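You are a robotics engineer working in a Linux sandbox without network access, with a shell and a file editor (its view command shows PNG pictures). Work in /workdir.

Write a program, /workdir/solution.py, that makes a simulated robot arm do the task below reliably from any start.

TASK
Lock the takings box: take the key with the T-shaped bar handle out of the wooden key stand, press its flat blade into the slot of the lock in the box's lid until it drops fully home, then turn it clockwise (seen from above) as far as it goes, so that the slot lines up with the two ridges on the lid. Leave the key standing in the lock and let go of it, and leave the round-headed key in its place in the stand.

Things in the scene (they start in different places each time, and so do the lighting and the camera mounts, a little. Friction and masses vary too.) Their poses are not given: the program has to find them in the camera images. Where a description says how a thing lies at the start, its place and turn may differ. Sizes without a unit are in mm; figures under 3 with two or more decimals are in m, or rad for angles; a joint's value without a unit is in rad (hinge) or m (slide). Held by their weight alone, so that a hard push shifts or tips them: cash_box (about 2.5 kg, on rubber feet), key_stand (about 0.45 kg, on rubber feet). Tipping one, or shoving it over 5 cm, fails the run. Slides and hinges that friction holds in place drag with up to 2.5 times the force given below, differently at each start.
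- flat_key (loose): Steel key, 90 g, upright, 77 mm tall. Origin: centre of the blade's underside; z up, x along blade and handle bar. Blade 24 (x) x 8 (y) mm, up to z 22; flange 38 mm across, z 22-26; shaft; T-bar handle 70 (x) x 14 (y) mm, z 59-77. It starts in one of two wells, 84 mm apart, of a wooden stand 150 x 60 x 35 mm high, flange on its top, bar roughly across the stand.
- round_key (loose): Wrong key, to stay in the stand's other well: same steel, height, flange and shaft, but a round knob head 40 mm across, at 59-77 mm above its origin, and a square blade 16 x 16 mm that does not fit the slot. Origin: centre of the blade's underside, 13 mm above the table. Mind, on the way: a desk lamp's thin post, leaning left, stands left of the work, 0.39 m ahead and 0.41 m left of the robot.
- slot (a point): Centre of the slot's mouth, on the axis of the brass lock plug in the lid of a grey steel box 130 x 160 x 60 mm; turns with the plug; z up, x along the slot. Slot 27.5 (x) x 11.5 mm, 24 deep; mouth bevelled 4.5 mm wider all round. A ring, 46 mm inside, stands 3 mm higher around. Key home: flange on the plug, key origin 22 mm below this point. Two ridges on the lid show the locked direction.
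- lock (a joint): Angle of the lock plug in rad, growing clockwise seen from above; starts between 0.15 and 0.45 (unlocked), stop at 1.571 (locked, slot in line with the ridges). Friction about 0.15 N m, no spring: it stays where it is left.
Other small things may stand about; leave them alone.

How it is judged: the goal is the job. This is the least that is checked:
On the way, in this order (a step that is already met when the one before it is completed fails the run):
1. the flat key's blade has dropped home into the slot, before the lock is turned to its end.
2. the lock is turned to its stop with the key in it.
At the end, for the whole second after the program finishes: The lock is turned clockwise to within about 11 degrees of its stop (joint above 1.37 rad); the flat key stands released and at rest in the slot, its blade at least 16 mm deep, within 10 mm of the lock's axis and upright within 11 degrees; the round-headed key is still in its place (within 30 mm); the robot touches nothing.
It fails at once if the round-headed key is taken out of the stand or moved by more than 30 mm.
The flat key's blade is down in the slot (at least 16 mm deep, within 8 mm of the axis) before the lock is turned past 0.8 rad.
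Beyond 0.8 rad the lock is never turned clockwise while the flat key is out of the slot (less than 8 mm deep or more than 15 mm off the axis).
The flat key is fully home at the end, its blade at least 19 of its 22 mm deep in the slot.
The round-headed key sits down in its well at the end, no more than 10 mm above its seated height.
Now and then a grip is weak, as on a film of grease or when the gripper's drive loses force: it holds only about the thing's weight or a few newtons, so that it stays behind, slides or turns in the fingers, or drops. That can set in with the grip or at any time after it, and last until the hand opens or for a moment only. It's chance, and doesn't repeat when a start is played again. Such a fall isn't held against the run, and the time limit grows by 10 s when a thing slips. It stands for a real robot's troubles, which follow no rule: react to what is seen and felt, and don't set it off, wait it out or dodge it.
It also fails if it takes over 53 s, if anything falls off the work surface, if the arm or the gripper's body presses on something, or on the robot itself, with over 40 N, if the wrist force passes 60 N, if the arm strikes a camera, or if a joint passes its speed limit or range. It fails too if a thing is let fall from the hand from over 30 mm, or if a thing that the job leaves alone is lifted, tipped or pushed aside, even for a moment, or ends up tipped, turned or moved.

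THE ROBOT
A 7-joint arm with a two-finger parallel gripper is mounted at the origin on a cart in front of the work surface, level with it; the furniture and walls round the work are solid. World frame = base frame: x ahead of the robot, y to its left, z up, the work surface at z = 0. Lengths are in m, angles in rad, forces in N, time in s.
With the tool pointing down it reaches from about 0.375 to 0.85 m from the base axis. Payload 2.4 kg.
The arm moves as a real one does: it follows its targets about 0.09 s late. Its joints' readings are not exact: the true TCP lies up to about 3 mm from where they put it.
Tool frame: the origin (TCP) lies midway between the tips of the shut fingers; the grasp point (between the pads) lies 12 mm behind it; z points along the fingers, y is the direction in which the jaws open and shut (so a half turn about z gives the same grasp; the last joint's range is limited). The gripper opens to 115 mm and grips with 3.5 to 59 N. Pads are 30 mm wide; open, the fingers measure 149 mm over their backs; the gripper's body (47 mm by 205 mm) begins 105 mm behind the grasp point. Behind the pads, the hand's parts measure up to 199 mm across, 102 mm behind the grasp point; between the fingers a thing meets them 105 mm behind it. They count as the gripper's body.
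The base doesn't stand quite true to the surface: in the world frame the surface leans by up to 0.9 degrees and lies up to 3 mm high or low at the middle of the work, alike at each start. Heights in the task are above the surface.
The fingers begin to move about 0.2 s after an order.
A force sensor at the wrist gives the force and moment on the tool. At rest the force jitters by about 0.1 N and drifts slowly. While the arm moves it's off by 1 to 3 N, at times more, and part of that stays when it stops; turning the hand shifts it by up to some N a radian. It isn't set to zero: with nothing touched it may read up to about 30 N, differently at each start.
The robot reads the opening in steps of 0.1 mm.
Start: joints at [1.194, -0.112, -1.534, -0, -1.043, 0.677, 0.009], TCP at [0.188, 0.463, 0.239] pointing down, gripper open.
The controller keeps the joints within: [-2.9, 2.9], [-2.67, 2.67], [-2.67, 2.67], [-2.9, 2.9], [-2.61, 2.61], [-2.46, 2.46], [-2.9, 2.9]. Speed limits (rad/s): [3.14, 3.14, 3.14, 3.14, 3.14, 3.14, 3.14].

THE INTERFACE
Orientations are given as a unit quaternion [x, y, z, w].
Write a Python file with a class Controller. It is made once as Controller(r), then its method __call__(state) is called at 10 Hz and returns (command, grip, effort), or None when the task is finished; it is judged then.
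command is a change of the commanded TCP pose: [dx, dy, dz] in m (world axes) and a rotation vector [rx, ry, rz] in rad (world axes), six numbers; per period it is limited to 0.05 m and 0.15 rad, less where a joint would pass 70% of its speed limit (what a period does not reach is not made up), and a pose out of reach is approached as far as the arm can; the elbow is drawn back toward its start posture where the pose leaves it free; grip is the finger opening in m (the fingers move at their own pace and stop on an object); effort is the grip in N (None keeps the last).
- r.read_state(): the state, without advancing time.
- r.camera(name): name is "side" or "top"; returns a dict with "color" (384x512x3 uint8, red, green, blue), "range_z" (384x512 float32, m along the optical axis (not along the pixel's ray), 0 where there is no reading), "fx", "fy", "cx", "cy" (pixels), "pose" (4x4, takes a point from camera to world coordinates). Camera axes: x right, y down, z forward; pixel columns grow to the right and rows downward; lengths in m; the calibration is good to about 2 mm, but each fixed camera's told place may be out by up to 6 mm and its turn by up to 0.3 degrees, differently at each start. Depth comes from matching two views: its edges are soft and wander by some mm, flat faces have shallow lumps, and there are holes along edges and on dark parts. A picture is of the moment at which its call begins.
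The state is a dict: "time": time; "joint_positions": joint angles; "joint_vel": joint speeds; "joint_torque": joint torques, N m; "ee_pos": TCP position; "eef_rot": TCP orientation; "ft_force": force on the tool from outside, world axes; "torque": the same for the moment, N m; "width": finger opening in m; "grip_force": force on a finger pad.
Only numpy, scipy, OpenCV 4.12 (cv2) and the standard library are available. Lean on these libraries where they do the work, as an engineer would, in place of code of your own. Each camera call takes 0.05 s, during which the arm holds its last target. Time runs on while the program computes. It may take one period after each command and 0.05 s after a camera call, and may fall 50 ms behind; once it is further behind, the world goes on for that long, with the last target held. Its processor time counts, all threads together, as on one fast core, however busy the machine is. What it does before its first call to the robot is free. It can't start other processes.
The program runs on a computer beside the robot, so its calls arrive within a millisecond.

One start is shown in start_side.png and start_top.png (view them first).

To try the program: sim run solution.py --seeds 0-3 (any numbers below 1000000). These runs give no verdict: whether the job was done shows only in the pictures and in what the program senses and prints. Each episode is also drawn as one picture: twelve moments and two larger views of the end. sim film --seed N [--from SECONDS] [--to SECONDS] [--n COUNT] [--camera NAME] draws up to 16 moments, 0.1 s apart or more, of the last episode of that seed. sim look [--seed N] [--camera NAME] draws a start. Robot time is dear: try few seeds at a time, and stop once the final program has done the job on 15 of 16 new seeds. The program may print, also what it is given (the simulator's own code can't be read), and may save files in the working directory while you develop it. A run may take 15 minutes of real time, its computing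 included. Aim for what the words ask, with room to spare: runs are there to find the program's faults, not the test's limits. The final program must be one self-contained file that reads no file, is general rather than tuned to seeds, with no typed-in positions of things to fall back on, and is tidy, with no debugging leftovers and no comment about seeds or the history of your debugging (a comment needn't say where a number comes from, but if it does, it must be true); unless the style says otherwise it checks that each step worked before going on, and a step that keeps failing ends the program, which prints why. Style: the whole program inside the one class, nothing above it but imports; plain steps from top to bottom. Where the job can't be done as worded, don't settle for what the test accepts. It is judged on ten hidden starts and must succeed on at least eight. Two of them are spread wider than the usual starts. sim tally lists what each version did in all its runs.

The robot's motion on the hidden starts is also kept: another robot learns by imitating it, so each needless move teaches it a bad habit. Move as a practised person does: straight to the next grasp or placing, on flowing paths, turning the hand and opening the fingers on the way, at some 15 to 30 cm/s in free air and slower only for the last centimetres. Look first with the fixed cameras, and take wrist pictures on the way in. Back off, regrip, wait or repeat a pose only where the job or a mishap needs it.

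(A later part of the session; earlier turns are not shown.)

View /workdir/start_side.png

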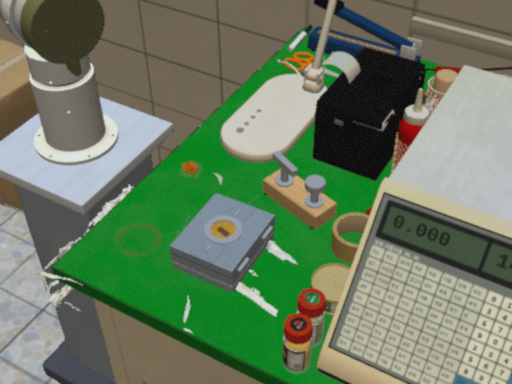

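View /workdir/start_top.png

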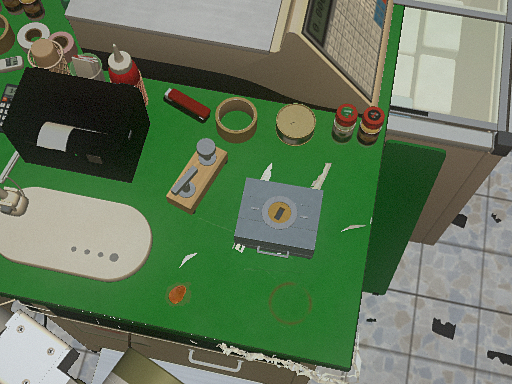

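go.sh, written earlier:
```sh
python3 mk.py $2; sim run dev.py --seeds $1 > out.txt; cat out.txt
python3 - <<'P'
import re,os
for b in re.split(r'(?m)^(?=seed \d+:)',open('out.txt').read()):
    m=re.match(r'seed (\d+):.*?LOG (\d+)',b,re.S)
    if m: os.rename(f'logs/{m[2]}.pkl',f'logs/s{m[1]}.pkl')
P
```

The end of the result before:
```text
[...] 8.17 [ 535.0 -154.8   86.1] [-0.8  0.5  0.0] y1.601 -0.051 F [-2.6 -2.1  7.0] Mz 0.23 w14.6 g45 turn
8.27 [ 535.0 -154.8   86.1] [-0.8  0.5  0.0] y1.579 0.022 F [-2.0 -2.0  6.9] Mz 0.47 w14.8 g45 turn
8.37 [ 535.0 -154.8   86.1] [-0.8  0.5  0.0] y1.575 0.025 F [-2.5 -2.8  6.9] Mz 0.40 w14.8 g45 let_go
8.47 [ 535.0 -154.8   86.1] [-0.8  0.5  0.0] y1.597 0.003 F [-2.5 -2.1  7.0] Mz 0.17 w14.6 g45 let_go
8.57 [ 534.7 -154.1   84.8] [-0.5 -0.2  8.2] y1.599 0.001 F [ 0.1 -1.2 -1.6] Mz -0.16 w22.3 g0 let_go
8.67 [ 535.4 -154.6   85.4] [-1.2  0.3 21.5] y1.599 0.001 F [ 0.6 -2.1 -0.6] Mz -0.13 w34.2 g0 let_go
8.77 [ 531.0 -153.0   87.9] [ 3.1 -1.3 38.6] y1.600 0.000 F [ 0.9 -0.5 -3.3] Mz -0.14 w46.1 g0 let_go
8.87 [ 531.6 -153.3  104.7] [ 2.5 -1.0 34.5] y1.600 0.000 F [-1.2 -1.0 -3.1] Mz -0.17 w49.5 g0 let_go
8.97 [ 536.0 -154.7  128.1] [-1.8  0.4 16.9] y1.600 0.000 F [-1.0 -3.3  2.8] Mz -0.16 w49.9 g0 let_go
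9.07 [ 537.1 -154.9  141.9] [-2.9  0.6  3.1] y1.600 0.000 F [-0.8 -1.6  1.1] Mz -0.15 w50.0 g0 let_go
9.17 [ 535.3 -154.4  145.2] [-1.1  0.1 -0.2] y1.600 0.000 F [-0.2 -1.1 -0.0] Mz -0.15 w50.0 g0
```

```bash
cd /workdir; python3 show.py 2 4.6 8.2; ls -t pics | head -4; cp pics/$(ls -t pics | grep _2.png | head -1) f.png
```

View /workdir/f.png

```text
4.65 [ 541.9 -120.6  160.1] [  3.7 -33.2 -14.8] y3.037 -0.033 F [0.0 0.0 0.0] Mz 0.00 w14.6 g45 insert/follow_and_look/follow
4.75 [ 545.6 -140.9  156.0] [  0.4 -15.7 -19.8] y3.012 -0.008 F [ 1.3  0.0 -0.8] Mz 0.01 w14.6 g45 insert/follow_and_look/follow
4.90 [ 543.5 -152.0  144.4] [  2.8  -5.1 -17.9] y3.006 -0.002 F [-2.8  2.4 -3.0] Mz -0.01 w14.6 g45 insert/follow
5.05 [ 548.5 -156.0  137.4] [ -2.1  -1.5 -20.6] y3.006 -0.002 F [-1.7  2.0 -1.8] Mz 0.01 w14.6 g45 insert/follow
5.15 [ 548.2 -156.4  127.1] [ -1.8  -1.3 -16.6] y3.006 -0.002 F [-0.6  1.0 -2.3] Mz 0.00 w15.5 g10 insert/follow
5.25 [ 546.0 -156.6  115.4] [ 0.5 -1.1 -7.4] y3.005 -0.001 F [ 0.2  2.6 -2.5] Mz -0.02 w14.2 g45 insert/press_home
5.35 [ 545.5 -156.9  108.8] [ 1.0 -0.7 -3.4] y3.005 -0.000 F [-0.3  2.2 -3.1] Mz 0.00 w13.9 g45 insert/press_home
5.45 [ 546.3 -157.4  107.1] [ 0.1 -0.3 -3.9] y3.005 -0.000 F [-0.8  2.0 -1.6] Mz 0.01 w13.9 g45 insert/press_home
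5.55 [ 546.3 -157.5  105.1] [ 0.2 -0.1 -4.2] y3.004 0.000 F [-1.6  2.3 -1.7] Mz 0.02 w13.9 g45 insert/press_home
5.65 [ 546.3 -157.6  102.6] [ 0.1 -0.1 -5.7] y3.004 0.000 F [-1.2  2.5 -2.1] Mz 0.01 w13.9 g45 insert/press_home
5.75 [ 546.4 -157.6   99.9] [ 0.1 -0.0 -6.8] y3.004 0.000 F [-0.9  1.8 -1.4] Mz -0.00 w13.9 g45 insert/press_home
5.85 [ 546.4 -157.6   95.8] [ 0.1 -0.0 -6.6] y3.004 0.000 F [-1.5  1.5 -1.6] Mz -0.01 w13.9 g45 insert/press_home
5.95 [ 546.5 -157.6   91.8] [-0.3  0.1 -2.6] y3.004 0.000 F [-2.5  2.4 10.8] Mz -0.00 w13.9 g45 insert/press_home
6.05 [ 547.3 -157.8   91.7] [-1.6  0.6 -1.9] y3.004 -0.000 F [-3.6  3.6 14.9] Mz 0.01 w13.9 g45 insert/press_home
6.15 [ 547.3 -157.8   91.7] [-2.2  1.1 -1.3] y3.004 -0.000 F [-3.5  3.7 15.0] Mz -0.01 w13.9 g45 insert/press_home
6.25 [ 547.3 -157.8   91.6] [-2.7  1.4 -0.7] y3.004 -0.000 F [-3.5  3.4 17.2] Mz 0.01 w13.9 g45 insert/press_home
6.35 [ 547.3 -157.8   91.6] [-3.2  1.9 -0.1] y3.004 -0.000 F [-3.3  3.9 18.1] Mz -0.00 w13.9 g45 insert/press_home
6.45 [ 547.3 -157.8   91.7] [-3.4  2.1  0.5] y3.004 -0.000 F [-2.4  3.3 15.3] Mz 0.02 w13.9 g45 insert/press_home
6.55 [ 547.3 -157.8   91.7] [-3.4  2.2  0.7] y3.004 -0.000 F [-1.6  3.0 12.1] Mz 0.01 w13.9 g45 insert/press_home
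6.65 [ 547.3 -157.8   91.7] [-3.4  2.3  0.6] y3.004 0.000 F [-1.3  2.7 10.0] Mz 0.02 w13.9 g45 insert/press_home
6.75 [ 547.3 -157.8   91.7] [-3.4  2.3  0.6] y3.004 0.000 F [-1.2  2.8  9.9] Mz 0.02 w13.9 g45 insert/press_home
6.85 [ 547.3 -157.8   91.7] [-3.4  2.4  0.6] y3.004 0.000 F [-1.2  2.7 10.2] Mz 0.03 w13.9 g45 insert/press_home
6.95 [ 547.3 -157.8   91.7] [-3.4  2.4  0.6] y3.004 0.000 F [-1.3  2.8 10.2] Mz 0.02 w13.9 g45 insert/press_home
7.05 [ 547.3 -157.8   91.7] [-3.4  2.5  0.6] y3.004 0.000 F [-1.4  2.7 10.4] Mz 0.01 w13.9 g45 insert/press_home
7.15 [ 547.3 -157.8   91.7] [-3.4  2.6  0.6] y3.004 0.000 F [-1.5  2.9 10.6] Mz 0.03 w13.9 g45 insert/press_home
7.25 [ 547.3 -157.8   91.7] [-3.4  2.6  0.7] y3.004 0.000 F [-1.4  2.8 10.5] Mz 0.03 w13.9 g45 insert/press_home
7.35 [ 547.3 -157.8   91.7] [-3.4  2.6  0.0] y3.004 -0.049 F [-1.3  2.8 10.8] Mz 0.03 w13.9 g45 turn
7.55 [ 547.2 -157.8   91.7] [-3.4  2.6  0.0] y2.988 -0.133 F [-1.1  2.6 11.3] Mz 0.05 w13.9 g45 turn
7.65 [ 547.1 -157.8   91.7] [-3.3  2.6  0.0] y2.928 -0.194 F [-2.0  2.2 13.3] Mz 0.07 w13.9 g45 turn
7.75 [ 547.0 -157.3   91.7] [-3.2  2.1  0.0] y2.832 -0.218 F [-2.1  3.8 12.1] Mz 0.34 w14.0 g45 turn
7.85 [ 547.0 -157.5   91.7] [-3.2  2.1  0.0] y2.716 -0.221 F [-3.4  2.4 13.0] Mz 0.34 w14.0 g45 turn
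7.95 [ 547.0 -157.5   91.7] [-3.3  2.2  0.0] y2.596 -0.222 F [-3.1  3.4 13.3] Mz 0.30 w14.0 g45 turn
8.05 [ 546.9 -157.6   91.7] [-3.2  2.3  0.0] y2.476 -0.222 F [-2.2  4.2 14.2] Mz 0.32 w14.0 g45 turn
8.15 [ 546.9 -157.7   91.7] [-3.2  2.3  0.0] y2.356 -0.222 F [-2.1  2.1 14.1] Mz 0.34 w14.0 g45 turn
film_24_3.png
film_24_2.png
film_24_1.png
film_24_0.png
```

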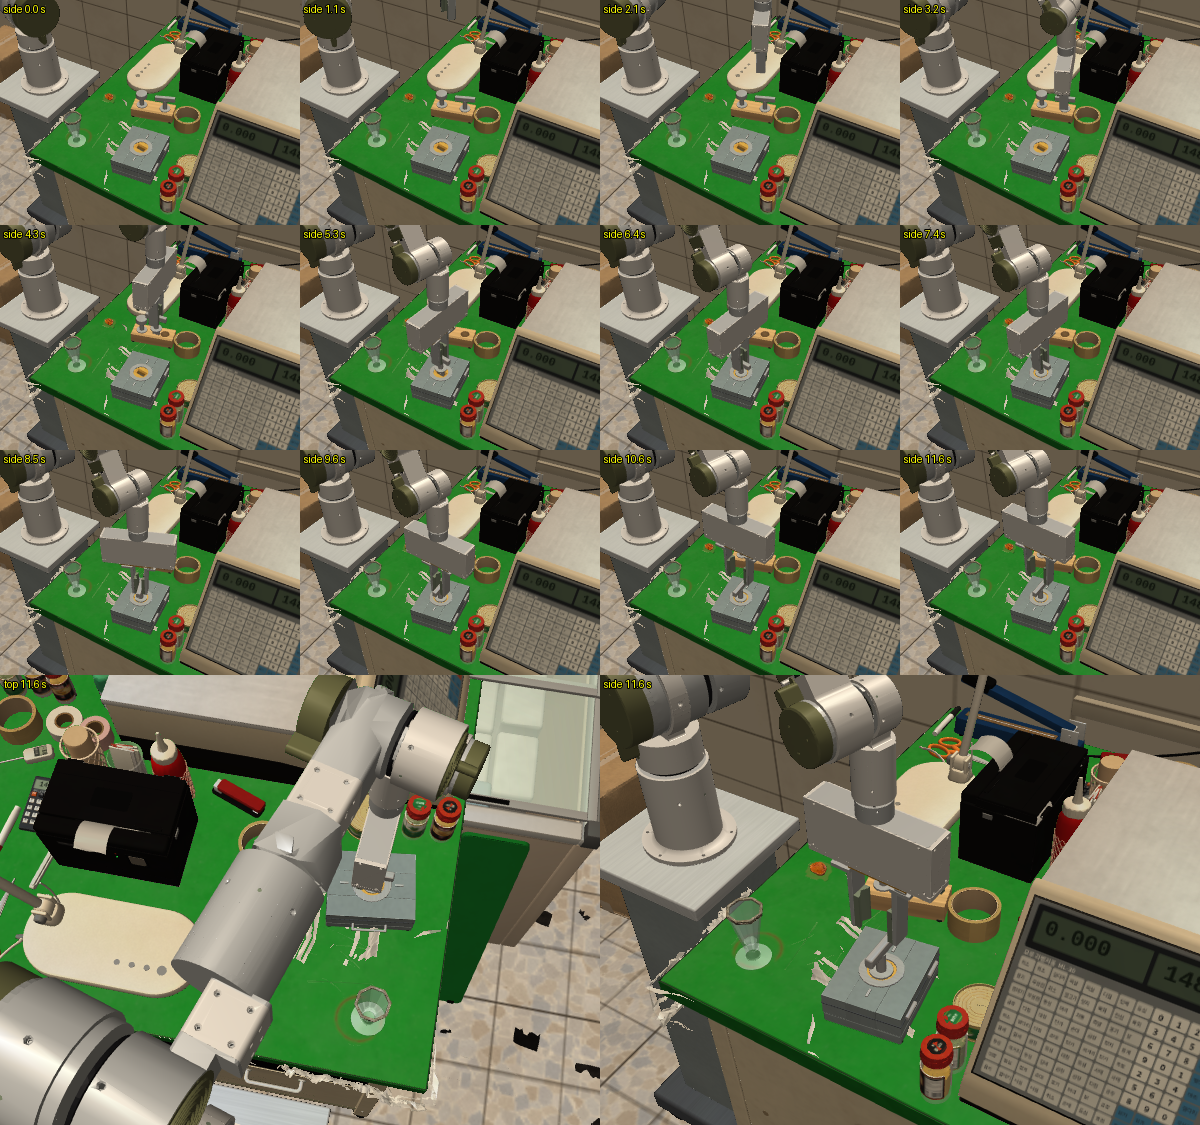

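```bash
cd /workdir; python3 - <<'E'
t=open('solution.py').read()
t=t.replace("pos + 0.052 * axis, self.BAR_WIDTH","pos + 0.056 * axis, self.BAR_WIDTH")
t=t.replace("if blocked > 14 or to_go < -0.005:","if blocked > (14 if to_go > 0.014 else 2) or to_go < -0.005:")
open('solution.py','w').write(t)
t=open('mk.py').read()
t=t.replace("    def is_locked(s):","""    def press_home(s):
        o=yield from super().press_home();print('  %.1f'%s.state['time'],'pressed',o,(s.held_key()[1]-s.lock+[0,0,.022])*1e3);return o
    def is_locked(s):""")
open('mk.py','w').write(t)
E
cat > x_drop.py <<'E'
    n=0
    def __call__(s,st):
        c=super().__call__(st)
        if s.held is not None or s.n: s.n+=1
        N=5+int(abs(s.lock[0])*1e5)%9
        if c is not None and N<=s.n<N+3:
            if s.n==N: print('  INJECT',N)
            return c[0],.022,c[2]
        return c
E
sh go.sh 10-13 x_drop.py
```

```text
seed 10: ran (42.03 s, 1.43 s of it while the program computed)
  peaks (forces smoothed over 0.04 s; joint_speed as a share of its limit): {'wrist_N': 10.7, 'joint_speed': 0.58}
  printed:
      0.1 grasp [559.8  84.1  69. ] 0.014 tilt 0
      2.5 register_to_fingers [ 1.2 -0.8  1.8] [0. 0. 0.] 0.53
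      INJECT 5
    At 4.5 s: the key has slipped from the fingers.
      5.2 find_key_again [-0.6 -0.6  0. ] [ 0.   0.  -0.6] 0.17
      7.2 grasp [558.1  -8.1  18.2] 0.024 tilt 108
      9.9 register_to_fingers [-0.6 -0.9  0.1] [0. 0. 0.] 0.55
      16.3 find_key_again [ 0.1  5.2 -0.4] [-0.2  0.4 -1. ] 0.23
      18.9 grasp [ 492.3 -164.1   75.4] 0.07 tilt 99
      21.8 register_to_fingers [1.  0.2 0.3] [0. 0. 0.] 0.57
      26.1 measure_held_key [-2.8  1.2 -0.2] [0. 0. 0.] 0.54
      27.9 pressed False [-0.4  1.2 24.5]
      28.0 measure_held_key [-2.4  0.5  0.3] [0. 0. 0.] 0.46
    At 28.0 s: the blade has missed the slot.
      28.4 measure_held_key [-0.4  0.4 -0.4] [0. 0. 0.] 0.48
      29.5 pressed True [0.3 0.3 3.6]
      30.5 find_key_again [ 0.5  0.1 -0.1] [0. 0. 7.] 0.52
      30.5 grasp [ 491.5 -181.    91.6] 0.014 tilt 0
      32.4 register_to_fingers [ 1.3 -0.1 -0.1] [0. 0. 0.] 0.57
      33.9 pressed False [ 0.8  0.2 -6.4]
    At 36.6 s: the key turns in the fingers.
      37.6 find_key_again [ 0.  -0.6 -0. ] [ 0.  -0.  13.7] 0.51
      37.6 grasp [ 489.8 -181.6   91.8] 0.014 tilt 0
      38.1 register_to_fingers [-0.2  0.5  0.1] [0. 0. 0.] 0.50
      39.2 pressed True [ 0.1 -0.8 -0.3]
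      40.7 find_key_again [-0.  -0.7 -0.3] [ 0.  -0.   4.4] 0.51
      final [ -0.   -0.7 -22.3] left -0.15
    Locked.
    LOG 14867716 t=40.6
seed 11: ran (32.82 s, 0.82 s of it while the program computed)
  peaks (forces smoothed over 0.04 s; joint_speed as a share of its limit): {'wrist_N': 14.46, 'joint_speed': 0.5}
  printed:
      0.1 grasp [495.   17.7  69. ] 0.014 tilt 0
      2.6 register_to_fingers [-4.3 -3.   2.5] [0. 0. 0.] 0.56
      INJECT 8
      4.8 measure_held_key [-1.7 -1.7 -2.6] [0. 0. 0.] 0.18
    At 5.0 s: the key has slipped from the fingers.
      5.8 find_key_again [-0.6 -0.5  0. ] [0.  0.  9.7] 0.16
      8.0 grasp [ 447.6 -142.3   75.4] 0.024 tilt 102
      10.7 register_to_fingers [-0.2 -0.2 -0. ] [0. 0. 0.] 0.44
      17.7 find_key_again [-0.6 -0.1 -2. ] [ 2.   0.  -0.9] 0.47
      17.7 grasp [ 452.5 -137.6   76.4] 0.07 tilt 101
      18.8 register_to_fingers [ 2.1 -0.2  0.2] [0. 0. 0.] 0.57
      23.3 measure_held_key [-0.6  2.7  0.2] [0. 0. 0.] 0.62
      24.5 pressed True [0.  0.5 2.7]
      25.5 find_key_again [ 0.1  0.5 -0.4] [-0.  -0.   1.2] 0.57
      25.5 grasp [ 448.5 -147.2   91. ] 0.014 tilt 0
      27.6 register_to_fingers [-0.9 -2.3 -0.1] [0. 0. 0.] 0.59
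      28.7 pressed True [ 1.2  0.4 -0.7]
      31.5 find_key_again [-0.4 -0.8 -0.5] [-0.   0.   4.1] 0.50
      final [ -0.4  -0.8 -22.5] left -0.14
    Locked.
    LOG 22074321 t=31.4
seed 12: stopped at 51.82 s: the program stopped with an error, or used up its computing time (51.82 s, 1.42 s of it while the program computed)
  peaks (forces smoothed over 0.04 s; joint_speed as a share of its limit): {'wrist_N': 22.15, 'joint_speed': 0.56}
  printed:
    Traceback (most recent call last):
      File "/workdir/dev.py", line 725, in __call__
        c=super().__call__(st)
      File "/workdir/dev.py", line 719, in __call__
        pickle.dump((s.log,s.pics,s.fits),open('logs/%s.pkl'%k,'wb'));print('LOG',k,'t=%.1f'%st['time'])
        ~~~~~~~~~~~^^^^^^^^^^^^^^^^^^^^^^^^^^^^^^^^^^^^^^^^^^^^^^^^^^
    OSError: [Errno 27] File too large
      0.1 grasp [595.4 112.6  69. ] 0.014 tilt 0
      2.6 register_to_fingers [-1.  -1.4  1.5] [0. 0. 0.] 0.63
      INJECT 11
      5.0 measure_held_key [-4.1 -3.1 -4.3] [0. 0. 0.] 0.29
    At 5.4 s: the key has slipped from the fingers.
      6.2 find_key_again [-0.2 -2.1 -2.3] [-0.   0.   5.4] 0.31
      8.1 grasp [ 436.3 -254.3   14.9] 0.024 tilt 103
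      11.2 register_to_fingers [-0.7  0.   0.1] [0. 0. 0.] 0.61
      15.3 find_key_again [ 0.4 -1.4 -0.2] [ 1.7 -1.6  0.8] 0.48
      15.3 grasp [452.1 -40.5  75.9] 0.07 tilt 102
      16.4 register_to_fingers [0.7 0.6 0.3] [0. 0. 0.] 0.63
      20.8 measure_held_key [-0.5  0.8 -0.1] [0. 0. 0.] 0.60
      23.0 pressed False [ 1.2 -0.7 20.6]
      23.0 measure_held_key [-1.5  1.5 -3.2] [0. 0. 0.] 0.55
    At 23.0 s: the blade has missed the slot.
      23.4 measure_held_key [-0.8  0.1 -0.3] [0. 0. 0.] 0.53
      25.6 pressed False [-0.   1.4 15.7]
      25.6 measure_held_key [-0.5  0.8 -0.2] [0. 0. 0.] 0.55
    At 25.6 s: the blade has missed the slot.
      26.0 measure_held_key [-0.2  0.   1.1] [0. 0. 0.] 0.53
      28.2 pressed False [-0.5  3.  15.1]
      28.2 measure_held_key [-0.9 -0.7  0. ] [0. 0. 0.] 0.53
    At 28.2 s: the blade has missed the slot.
      28.6 measure_held_key [-1.8  0.8 -0.6] [0. 0. 0.] 0.49
      29.7 pressed False [ 0.8  3.3 12.9]
      29.7 measure_held_key [-1.5  0.6 -0.5] [0. 0. 0.] 0.61
    At 29.7 s: the blade has missed the slot.
    At 30.1 s: the blade does not enter the slot.
      31.4 find_key_again [-2.3  0.5  0. ] [-0.   0.   8.1] 0.26
      33.8 grasp [ 526.8 -220.7   14.1] 0.024 tilt 103
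      37.0 register_to_fingers [1.4 0.3 0. ] [0. 0. 0.] 0.50
      41.2 find_key_again [0.4 0.3 0.3] [ 1.9 -0.   0.7] 0.49
      41.2 grasp [453.7 -39.7  75.2] 0.07 tilt 101
      42.3 register_to_fingers [ 1.8 -0.3  0.3] [0. 0. 0.] 0.63
      46.7 measure_held_key [ 0.3  0.6 -0.9] [0. 0. 0.] 0.59
      48.0 pressed True [ 0.3 -0.2  1.2]
      49.0 find_key_again [-0.8 -0.2 -0.7] [0.  0.  0.3] 0.60
      49.0 grasp [452.3 -49.3  91.1] 0.014 tilt 0
    LOG 23506540 t=50.7
      51.1 register_to_fingers [-1.1 -0.4  0.1] [0. 0. 0.] 0.68
seed 13: ran (42.22 s, 2.22 s of it while the program computed)
  peaks (forces smoothed over 0.04 s; joint_speed as a share of its limit): {'wrist_N': 10.15, 'joint_speed': 0.6}
  printed:
      0.1 grasp [459.   89.2  69. ] 0.014 tilt 0
      2.3 register_to_fingers [ 1.6 -1.6  1.1] [0. 0. 0.] 0.65
      INJECT 5
    At 4.4 s: the key has slipped from the fingers.
      5.0 find_key_again [-1.1 -0.7  0. ] [ 0.   0.  -2.9] 0.17
      7.0 grasp [486.5   2.4  17.8] 0.024 tilt 105
      9.7 register_to_fingers [-0.1 -0.6  0.1] [0. 0. 0.] 0.59
    At 11.6 s: the grip is weak.
      12.8 find_key_again [-1.8 -2.3  1.6] [ 1.3  0.2 -1.2] 0.29
      14.9 grasp [455.5   9.5  13.1] 0.024 tilt 101
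      17.0 register_to_fingers [-0.4  0.1 -0. ] [0. 0. 0.] 0.58
      22.5 find_key_again [-0.8  0.7  0.1] [-4.3  0.4 -1.2] 0.41
      24.9 grasp [ 413.1 -149.3   76.6] 0.07 tilt 102
      28.0 register_to_fingers [0.6 1.6 0.2] [0. 0. 0.] 0.61
      32.4 measure_held_key [-0.9  1.3  0.9] [0. 0. 0.] 0.57
      33.7 pressed True [0.2 0.4 0.5]
      34.7 find_key_again [-0.3  0.6 -0.4] [-0.  -0.   3.6] 0.57
      34.7 grasp [ 412.4 -160.9   92.2] 0.014 tilt 0
      36.7 register_to_fingers [-0.2 -1.8 -0. ] [0. 0. 0.] 0.65
      37.7 pressed True [-0.1  0.7 -0.4]
      40.9 find_key_again [-0.4 -0.5 -0.7] [-0.   0.   8.2] 0.56
      final [ -0.4  -0.5 -22.7] left -0.13
    Locked.
    LOG 25386861 t=40.8
4 run
```

```bash
cd /workdir; ls -la logs | head -20; python3 show.py 10 25.8 30; python3 show.py 10 32.5 37; sim film --seed 12 --from 16 --to 31 --n 16 --camera top
```

```bash
cd /workdir; python3 pics.py 10:5:7:8:9:10,13:7:8:9:10:11
```

View /workdir/z.png

```text
total 293292
drwxr-xr-x 2 agent agent     4096 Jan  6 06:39 .
drwxr-xr-x 6 agent agent     4096 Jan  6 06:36 ..
-rw-r--r-- 1 agent agent 11090964 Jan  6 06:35 s0.pkl
-rw-r--r-- 1 agent agent 11090017 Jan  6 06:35 s1.pkl
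-rw-r--r-- 1 agent agent 44406045 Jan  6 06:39 s10.pkl
-rw-r--r-- 1 agent agent 33303924 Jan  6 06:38 s11.pkl
-rw-r--r-- 1 agent agent 67108864 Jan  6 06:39 s12.pkl
-rw-r--r-- 1 agent agent 41672976 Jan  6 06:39 s13.pkl
-rw-r--r-- 1 agent agent 13853823 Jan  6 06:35 s2.pkl
-rw-r--r-- 1 agent agent 11089236 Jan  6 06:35 s3.pkl
-rw-r--r-- 1 agent agent 16653062 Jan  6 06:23 s4.pkl
-rw-r--r-- 1 agent agent 16659035 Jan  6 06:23 s5.pkl
-rw-r--r-- 1 agent agent 16683098 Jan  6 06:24 s6.pkl
-rw-r--r-- 1 agent agent 16685747 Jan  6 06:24 s7.pkl
25.83 [ 485.9 -180.7  154.0] [ 1.6 -1.4 -6.0] y-1.862 -0.012 F [0.0 0.0 0.0] Mz 0.00 w69.5 g45 insert/follow_and_look/follow
25.93 [ 485.1 -181.9  149.1] [ 2.5 -0.4 -4.8] y-1.877 -0.005 F [-0.5 -3.3 -1.3] Mz -0.04 w69.5 g45 insert/follow_and_look/follow
26.08 [ 485.6 -180.2  147.0] [  2.4  -2.4 -12.2] y-1.879 -0.006 F [-1.2  0.2  0.1] Mz 0.04 w69.5 g45 insert/follow
26.23 [ 488.0 -181.2  145.2] [  0.3  -1.6 -20.0] y-1.870 -0.007 F [-1.8  0.5  1.3] Mz 0.12 w69.5 g45 insert/follow
26.33 [ 489.3 -182.5  134.7] [ -1.0  -0.3 -15.5] y-1.873 -0.003 F [-1.1 -2.2  0.5] Mz -0.03 w69.5 g45 insert/follow
26.43 [ 487.3 -182.2  121.9] [ 1.0 -0.6 -5.1] y-1.886 0.000 F [-1.7 -1.6 -2.0] Mz 0.02 w69.5 g45 insert/press_home/press_home
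26.53 [ 487.4 -181.4  119.0] [ 0.9 -1.3 -3.2] y-1.885 -0.001 F [-2.2 -1.6  5.5] Mz 0.22 w69.5 g45 insert/press_home/press_home
26.63 [ 487.8 -181.5  118.8] [ 0.5 -1.3 -3.4] y-1.881 -0.003 F [-2.1 -1.5  8.0] Mz 0.22 w69.5 g45 insert/press_home/press_home
26.73 [ 487.9 -181.7  118.8] [ 0.4 -1.1 -3.8] y-1.879 -0.003 F [-2.4 -1.5  8.2] Mz 0.27 w69.5 g45 insert/press_home/press_home
26.83 [ 487.9 -181.7  118.8] [ 0.3 -1.1 -4.0] y-1.878 -0.004 F [-2.8 -1.6  8.8] Mz 0.26 w69.5 g45 insert/press_home/press_home
26.93 [ 487.9 -181.6  118.7] [ 0.2 -1.2 -4.1] y-1.878 -0.004 F [-2.6 -1.7  9.3] Mz 0.28 w69.5 g45 insert/press_home/press_home
27.03 [ 487.9 -181.6  118.7] [ 0.1 -1.2 -4.2] y-1.878 -0.004 F [-2.8 -1.8  9.7] Mz 0.29 w69.5 g45 insert/press_home/press_home
27.13 [ 487.9 -181.6  118.7] [-0.0 -1.2 -4.3] y-1.877 -0.004 F [-2.8 -1.7  9.7] Mz 0.30 w69.5 g45 insert/press_home/press_home
27.23 [ 487.9 -181.6  118.7] [-0.1 -1.2 -4.3] y-1.877 -0.005 F [-2.8 -1.5  9.6] Mz 0.30 w69.5 g45 insert/press_home/press_home
27.33 [ 487.9 -181.6  118.7] [-0.2 -1.2 -4.4] y-1.876 -0.005 F [-2.8 -1.7  9.6] Mz 0.29 w69.5 g45 insert/press_home/press_home
27.43 [ 487.9 -181.6  118.7] [-0.4 -1.2 -4.5] y-1.876 -0.005 F [-2.9 -1.6  9.6] Mz 0.28 w69.5 g45 insert/press_home/press_home
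27.53 [ 487.9 -181.6  118.7] [-0.6 -1.2 -4.6] y-1.876 -0.005 F [-2.9 -1.5  9.6] Mz 0.30 w69.5 g45 insert/press_home/press_home
27.63 [ 487.9 -181.6  118.8] [-0.7 -1.2 -4.7] y-1.875 -0.005 F [-2.8 -1.6  9.7] Mz 0.32 w69.5 g45 insert/press_home/press_home
27.73 [ 487.8 -181.8  118.7] [-0.7 -1.0 -4.8] y-1.875 -0.005 F [-2.7 -1.4  9.5] Mz 0.29 w69.5 g45 insert/press_home/press_home
27.83 [ 487.8 -181.8  118.7] [-0.7 -0.9 -4.9] y-1.875 -0.005 F [-2.5 -1.2  9.5] Mz 0.28 w69.5 g45 insert/press_home/press_home
27.93 [ 487.7 -181.8  118.7] [-0.7 -0.9  4.8] y-1.875 -0.005 F [-2.4 -1.2  9.4] Mz 0.28 w69.5 g45 insert/follow
28.13 [ 487.8 -181.9  118.7] [-0.7 -0.8 10.1] y-1.877 -0.004 F [-2.4 -1.5  9.0] Mz 0.25 w69.5 g45 insert/follow
28.23 [ 488.3 -183.8  120.1] [-1.2  1.1  8.8] y-1.883 0.002 F [-0.9 -1.2 -0.8] Mz -0.02 w69.5 g45 insert/follow
28.33 [ 487.5 -183.0  125.4] [ 3.2 -0.6 -1.1] y-1.883 0.001 F [-0.8 -0.9  0.1] Mz 0.03 w69.5 g45 insert/follow
28.53 [ 487.4 -182.7  126.8] [ 3.7 -1.0 -7.5] y-1.883 0.000 F [-1.1  0.4 -0.5] Mz 0.03 w69.5 g45 insert/follow
28.63 [ 490.2 -185.4  125.9] [ 1.0  1.7 -9.1] y-1.881 0.003 F [ 0.0 -1.1  0.1] Mz -0.10 w69.5 g45 insert/press_home/press_home
28.73 [ 489.8 -184.5  120.7] [ 1.4  0.8 -6.4] y-1.885 0.002 F [-1.8 -0.3 -1.0] Mz 0.07 w69.5 g45 insert/press_home/press_home
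28.83 [ 491.0 -184.7  118.4] [ 0.1  1.0 -6.4] y-1.881 0.001 F [-0.5 -0.7  0.4] Mz -0.01 w69.5 g45 insert/press_home/press_home
28.93 [ 492.0 -184.9  115.7] [-0.9  1.2 -6.3] y-1.879 0.001 F [-0.8 -0.5 -0.4] Mz 0.02 w69.5 g45 insert/press_home/press_home
29.03 [ 492.4 -184.4  113.5] [-1.2  0.7 -6.6] y-1.878 0.000 F [-1.2 -0.5 -0.6] Mz 0.13 w69.5 g45 insert/press_home/press_home
29.13 [ 492.4 -184.0  110.0] [-1.2  0.3 -7.0] y-1.879 0.001 F [-0.1 -0.6 -1.1] Mz 0.02 w69.5 g45 insert/press_home/press_home
29.23 [ 492.2 -184.0  106.6] [-1.0  0.3 -7.5] y-1.879 0.000 F [-1.4 -0.6 -0.2] Mz 0.00 w69.5 g45 insert/press_home/press_home
29.33 [ 491.9 -183.7  102.3] [-0.7  0.0 -4.7] y-1.880 0.000 F [-1.6 -0.4 -0.6] Mz 0.01 w69.5 g45 insert/press_home/press_home
29.43 [ 491.4 -183.5   98.2] [-0.3 -0.2 -2.1] y-1.882 0.001 F [-0.3 -0.6 -0.6] Mz -0.00 w69.5 g45 insert/press_home/press_home
29.53 [ 491.4 -183.5   97.9] [-0.2 -0.2 -1.8] y-1.880 -0.001 F [-1.8 -2.3  3.4] Mz 0.13 w69.5 g45 let_go
29.63 [ 491.4 -183.3   97.8] [-0.3 -0.4 -1.7] y-1.879 -0.001 F [-2.3 -3.3  7.2] Mz 0.10 w69.5 g45 let_go
29.73 [ 491.4 -183.2   97.8] [-0.3 -0.5 -1.7] y-1.878 -0.002 F [-2.5 -3.5  7.2] Mz 0.14 w69.5 g45 let_go
29.83 [ 491.6 -183.7   95.3] [-0.5 -0.0  7.6] y-1.882 0.001 F [-1.0 -0.7  0.1] Mz -0.03 w77.1 g0 let_go
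29.93 [ 491.6 -183.6   95.3] [-0.4 -0.1 21.4] y-1.883 0.001 F [-0.7 -1.0  0.3] Mz -0.02 w86.3 g0 let_go
32.53 [ 490.9 -180.8  141.9] [ -0.4  -0.1 -23.9] y2.950 0.003 F [0.0 0.0 0.0] Mz 0.00 w50.0 g0 reach/follow
32.63 [ 493.6 -182.0  132.4] [ -3.3   1.1 -26.2] y2.951 0.002 F [ 0.8 -0.7 -0.2] Mz 0.02 w50.0 g0 reach/follow
32.73 [ 489.7 -180.3  116.4] [  0.5  -0.6 -20.9] y2.952 0.002 F [-0.3  0.2 -1.3] Mz -0.00 w50.0 g0 reach/follow
32.83 [ 489.8 -180.3  103.8] [  0.4  -0.6 -12.1] y2.952 0.001 F [ 1.4 -1.3 -2.3] Mz -0.00 w50.0 g0 reach/follow
32.93 [ 489.3 -180.1   93.7] [ 0.9 -0.8 -2.1] y2.952 0.001 F [ 1.3 -1.8 -1.8] Mz 0.00 w50.0 g0 grip
33.03 [ 489.1 -180.1   90.3] [ 1.1 -0.9  1.3] y2.953 0.001 F [ 0.4 -0.7 -2.1] Mz -0.02 w42.3 g0 grip
33.13 [ 490.7 -180.8   91.2] [-0.5 -0.1  0.5] y2.953 0.001 F [ 0.2 -0.8 -0.4] Mz -0.01 w30.5 g0 grip
33.23 [ 490.1 -180.5   90.5] [ 0.2 -0.4  1.1] y2.953 0.001 F [-0.3 -0.6 -1.3] Mz -0.02 w18.2 g0 grip
33.33 [ 490.5 -180.7   90.9] [-0.2 -0.2 -0.7] y2.953 0.001 F [-0.1 -0.4 -1.5] Mz -0.00 w14.2 g45 press_home/press_home
33.43 [ 490.5 -180.7   90.6] [-0.3 -0.2 -1.9] y2.953 0.001 F [-0.3 -0.5 -1.4] Mz -0.02 w14.0 g45 press_home/press_home
33.53 [ 490.7 -180.8   89.9] [-0.5 -0.1 -2.6] y2.953 0.000 F [ 0.2 -0.7  0.3] Mz 0.01 w15.1 g14 press_home/press_home
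33.63 [ 490.9 -180.8   88.9] [-0.6 -0.1 -2.8] y2.953 0.000 F [ 0.5 -0.8  0.6] Mz 0.01 w15.2 g13 press_home/press_home
33.73 [ 491.0 -180.9   87.9] [-0.8 -0.1 -3.0] y2.953 0.000 F [ 0.2 -0.5  0.6] Mz -0.02 w15.4 g13 press_home/press_home
33.83 [ 490.9 -180.9   86.2] [-0.7 -0.1 -2.6] y2.953 0.000 F [ 1.0 -1.4 -0.0] Mz -0.02 w15.4 g13 press_home/press_home
33.93 [ 490.7 -180.8   84.6] [-0.4 -0.1  0.0] y2.953 -0.050 F [ 0.8 -0.7  0.3] Mz -0.01 w15.5 g13 turn
34.03 [ 490.3 -180.6   83.3] [-0.1 -0.3  1.3] y2.939 -0.135 F [ 0.6 -0.8  0.2] Mz -0.00 w15.5 g13 turn
34.13 [ 490.3 -180.6   83.3] [-0.1 -0.4  1.3] y2.879 -0.196 F [ 0.7 -1.5 -0.3] Mz 0.03 w15.5 g13 turn
34.23 [ 490.2 -180.6   83.3] [ 0.0 -0.4  1.3] y2.780 -0.217 F [-0.7  0.5 -0.6] Mz 0.05 w15.5 g13 turn
34.33 [ 490.2 -180.9   83.4] [-0.0 -0.1  1.2] y2.663 -0.220 F [-1.0 -1.2 -0.3] Mz 0.09 w15.5 g13 turn
34.43 [ 490.3 -181.0   83.4] [-0.2  0.0  1.2] y2.547 -0.224 F [ 0.2 -1.5 -0.7] Mz 0.41 w15.9 g13 turn
34.53 [ 490.4 -181.1   83.4] [-0.2  0.1  1.2] y2.427 -0.224 F [ 0.5 -2.5 -0.6] Mz 0.46 w15.9 g13 turn
34.63 [ 490.4 -181.1   83.4] [-0.2  0.1  1.2] y2.307 -0.224 F [ 0.8 -0.9 -0.5] Mz 0.47 w15.9 g13 turn
34.73 [ 490.4 -181.2   83.4] [-0.3  0.2  1.2] y2.187 -0.224 F [ 0.3 -2.0  0.2] Mz 0.48 w15.9 g13 turn
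34.83 [ 490.4 -181.2   83.3] [-0.3  0.2  1.3] y2.067 -0.224 F [-0.3 -3.3 -1.9] Mz 0.48 w15.9 g13 turn
34.93 [ 490.3 -181.2   83.2] [-0.2  0.2  1.4] y1.947 -0.224 F [-1.7 -1.5  1.1] Mz 0.47 w15.9 g13 turn
35.03 [ 490.3 -181.2   83.1] [-0.2  0.1  1.5] y1.827 -0.224 F [-1.7 -1.7 -0.3] Mz 0.45 w15.9 g13 turn
35.13 [ 490.3 -181.2   83.0] [-0.2  0.1  1.6] y1.707 -0.199 F [-2.0 -3.7  0.3] Mz 0.44 w15.9 g13 turn
35.23 [ 490.3 -181.1   82.9] [-0.3  0.1  1.6] y1.595 -0.139 F [-1.0 -2.8  0.8] Mz 0.41 w15.9 g13 turn
35.33 [ 490.3 -181.1   82.8] [-0.3  0.0  1.7] y1.511 -0.083 F [-0.7 -1.5  0.2] Mz 0.38 w15.9 g13 turn
35.43 [ 490.3 -181.1   82.8] [-0.3  0.0  1.8] y1.461 -0.058 F [-0.5 -1.9 -0.3] Mz 0.35 w15.9 g13 turn
35.53 [ 490.3 -181.1   82.8] [-0.3  0.0  1.8] y1.429 -0.051 F [-1.2 -1.0  0.3] Mz 0.35 w15.9 g13 turn
35.63 [ 490.3 -181.1   82.8] [-0.3  0.0  1.8] y1.401 -0.048 F [-0.4 -1.7 -0.2] Mz 0.35 w15.9 g13 turn
35.73 [ 490.3 -181.1   82.8] [-0.3 -0.0  1.8] y1.375 -0.047 F [-0.3 -1.7 -0.9] Mz 0.34 w15.9 g13 turn
35.83 [ 490.2 -181.0   82.8] [-0.2 -0.0  1.8] y1.350 -0.047 F [ 0.4 -2.1 -2.1] Mz 0.32 w15.9 g13 turn
35.93 [ 490.2 -181.0   82.8] [-0.2 -0.1  1.8] y1.324 -0.046 F [ 0.8 -2.5 -1.7] Mz 0.32 w15.9 g13 turn
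36.03 [ 490.2 -181.0   82.8] [-0.2 -0.1  1.7] y1.299 -0.046 F [ 1.1 -2.1 -2.2] Mz 0.32 w15.9 g13 turn
36.13 [ 490.1 -180.8   83.3] [-0.1 -0.3  1.3] y1.274 -0.046 F [ 0.7 -1.9 -1.3] Mz 0.34 w16.1 g13 turn
36.23 [ 489.9 -180.7   83.7] [ 0.0 -0.4  0.9] y1.249 -0.046 F [-0.0 -0.8 -1.5] Mz 0.37 w16.7 g13 turn
36.33 [ 490.0 -180.7   83.9] [-0.0 -0.4  0.6] y1.224 -0.046 F [ 0.6 -1.1 -1.5] Mz 0.36 w17.3 g13 turn
36.43 [ 490.0 -180.7   84.1] [-0.0 -0.4  0.5] y1.199 -0.046 F [ 1.2 -1.5 -1.6] Mz 0.38 w18.1 g13 turn
36.53 [ 490.0 -180.7   84.1] [-0.1 -0.4  0.5] y1.174 -0.046 F [ 0.1 -1.3 -0.6] Mz 0.38 w18.8 g13 turn
36.63 [ 490.1 -180.7   84.1] [-0.1 -0.4  0.5] y1.149 -0.021 F [ 0.9 -1.3 -0.8] Mz 0.36 w19.5 g13 let_go
36.73 [ 490.1 -180.7   84.1] [-0.1 -0.4  0.5] y1.132 -0.004 F [ 0.3 -1.1 -0.6] Mz 0.37 w20.0 g13 let_go
36.83 [ 490.1 -180.7   84.1] [-0.1 -0.4  0.5] y1.129 -0.001 F [ 0.5 -1.0 -0.8] Mz 0.37 w20.1 g13 let_go
36.93 [ 490.2 -180.8   84.1] [-0.3 -0.2  7.4] y1.124 0.004 F [ 0.5 -1.1 -0.7] Mz -0.05 w27.8 g0 let_go
picture: /workdir/pics/part_0_12.png
```

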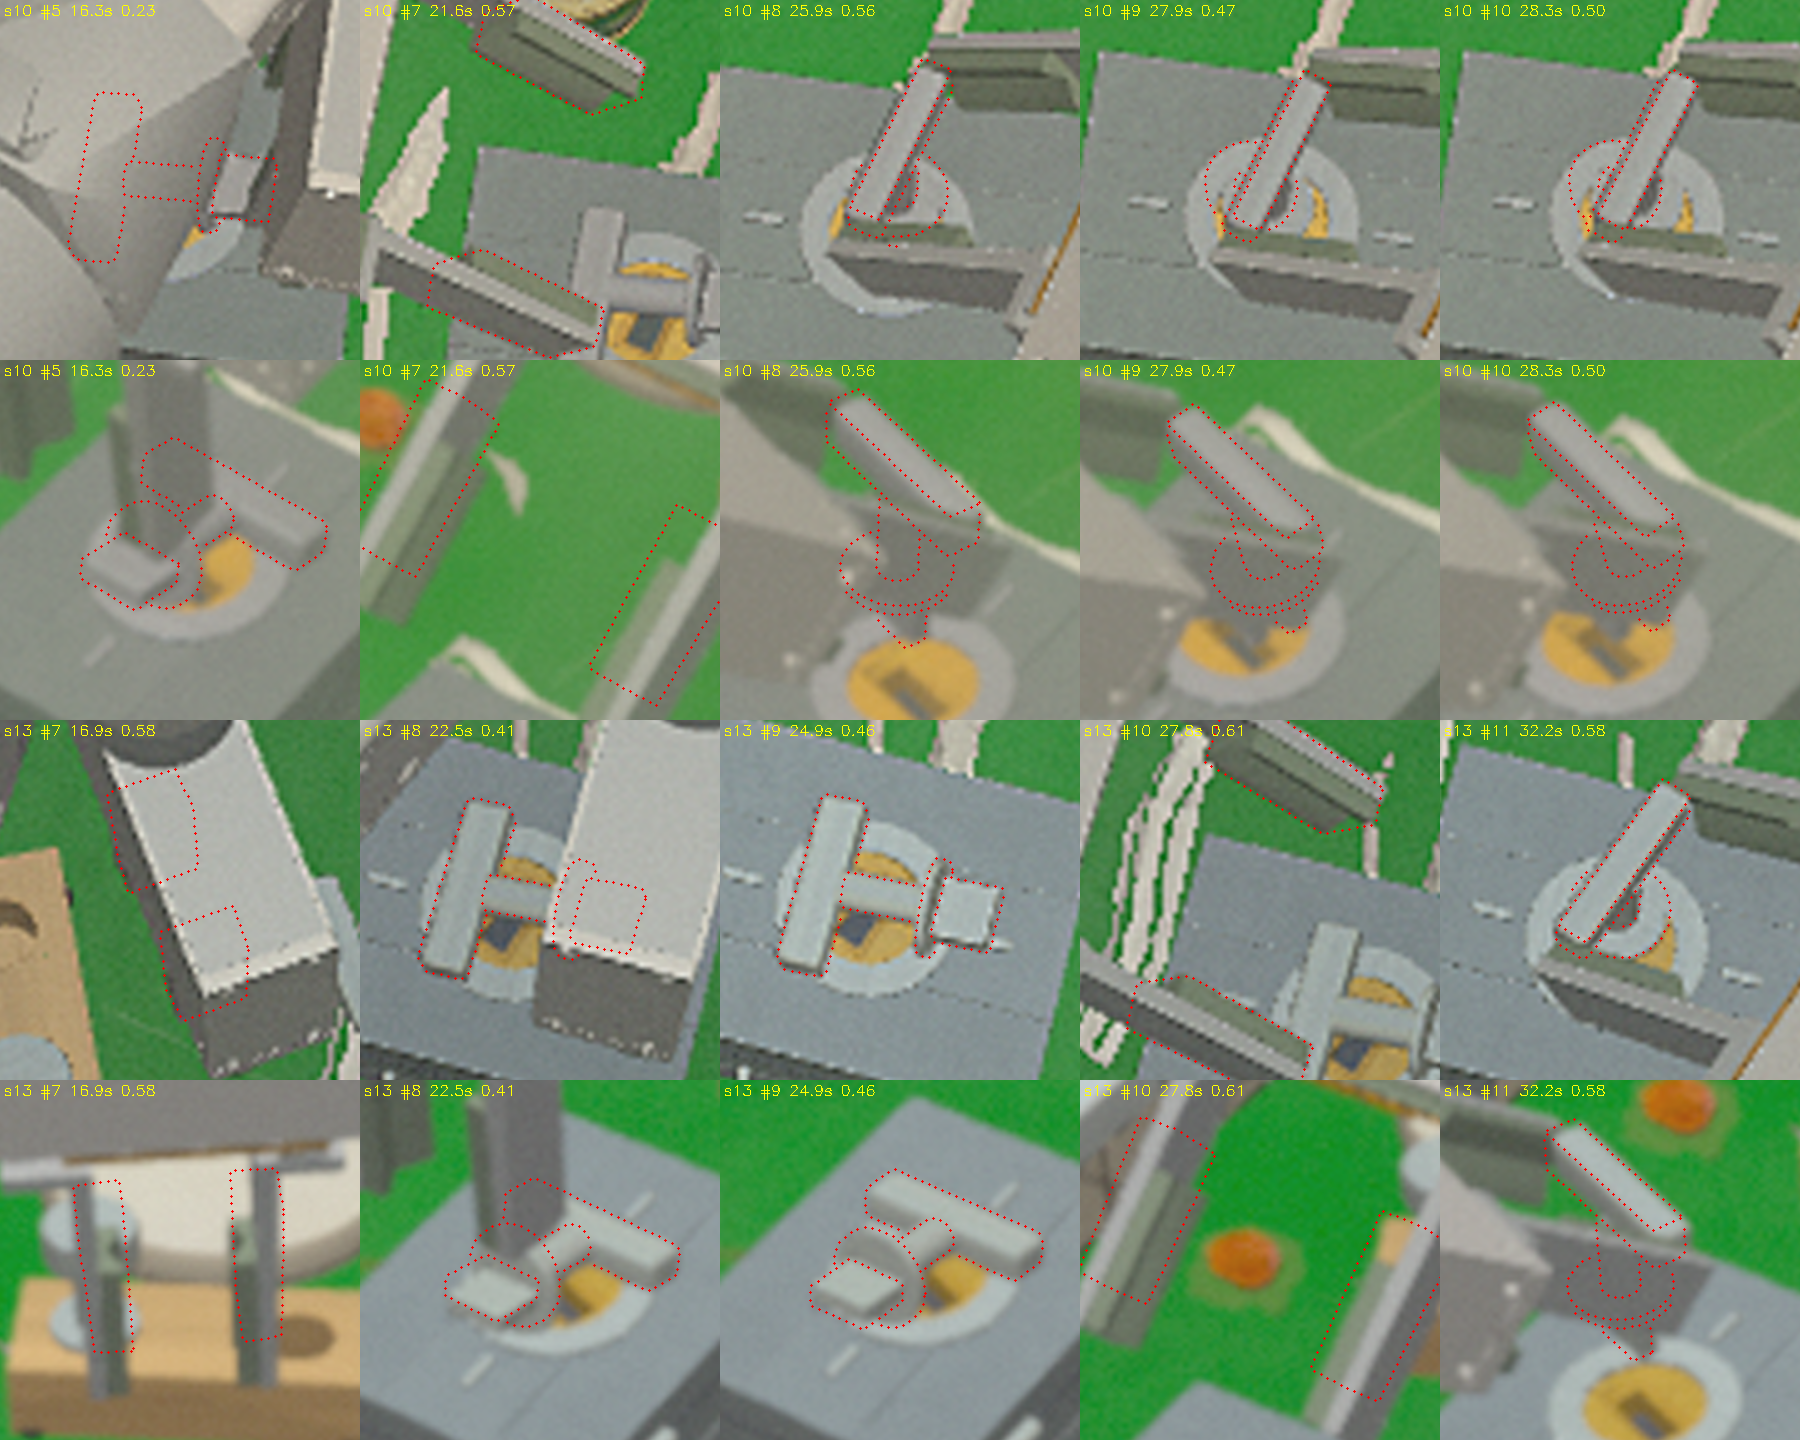

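View /workdir/pics/part_0_12.png

```bash
cd /workdir; cat > t8.py <<'E'
from t4 import *
from scipy.spatial.transform import Rotation as R
for seed in (10,11,13):
    log,pics,fits=pickle.load(open(f'logs/s{seed}.pkl','rb'));last=None
    for st,p,Rt,w,wh,h in log:
        if h is not None and h is not last and st['width']>.06:
            a=h[0][:,2];print(seed,'%.1f'%st['time'],'pitch %.1f'%np.degrees(np.arctan2(a[0],-a[2])),'bar',(h[1]+.068*a)*1e3,'tip',h[1]*1e3,wh)
        last=h
E
python3 t8.py
```

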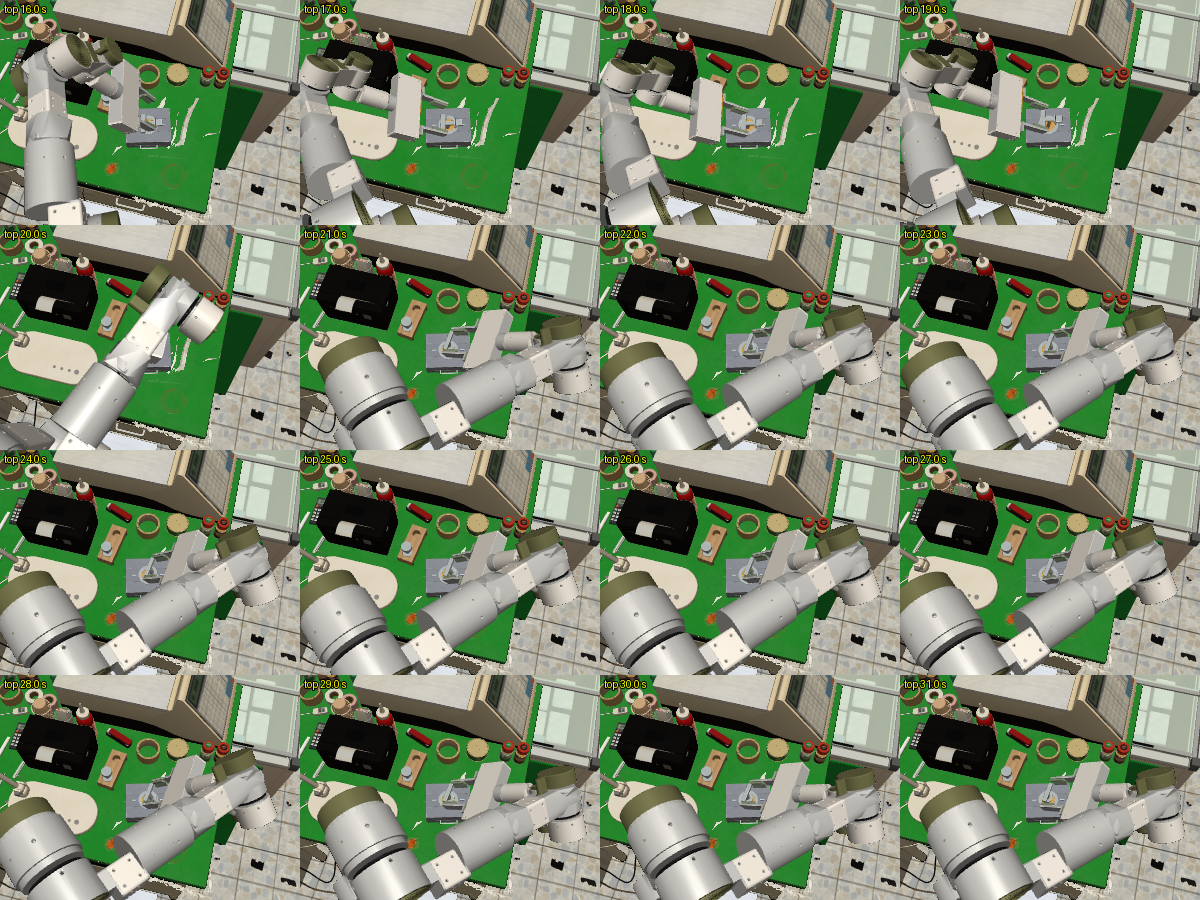

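```text
10 23.1 pitch -47.6 bar [-8.4 -0.  -4.7] tip [41.8 -0.  41.2] insert/lift/follow
10 26.1 pitch -50.1 bar [-8.8  0.9 -4.2] tip [43.4  0.9 39.4] insert/follow
10 27.9 pitch -50.1 bar [-8.9  0.9 -4.3] tip [43.3  0.9 39.3] insert/follow
10 28.3 pitch -50.1 bar [-8.8  0.9 -4.2] tip [43.4  0.9 39.4] insert/follow
11 20.1 pitch 49.8 bar [ 7.8 -0.  -4.3] tip [-44.1  -0.   39.6] insert/lift/follow
11 23.3 pitch 49.8 bar [ 7.9  0.  -4.4] tip [-44.1   0.   39.5] insert/follow
13 29.3 pitch -50.0 bar [-8.5 -0.  -4.7] tip [43.6 -0.  39. ] insert/lift/follow
13 32.4 pitch -50.0 bar [-8.8  0.  -5. ] tip [43.3  0.  38.7] insert/follow
```

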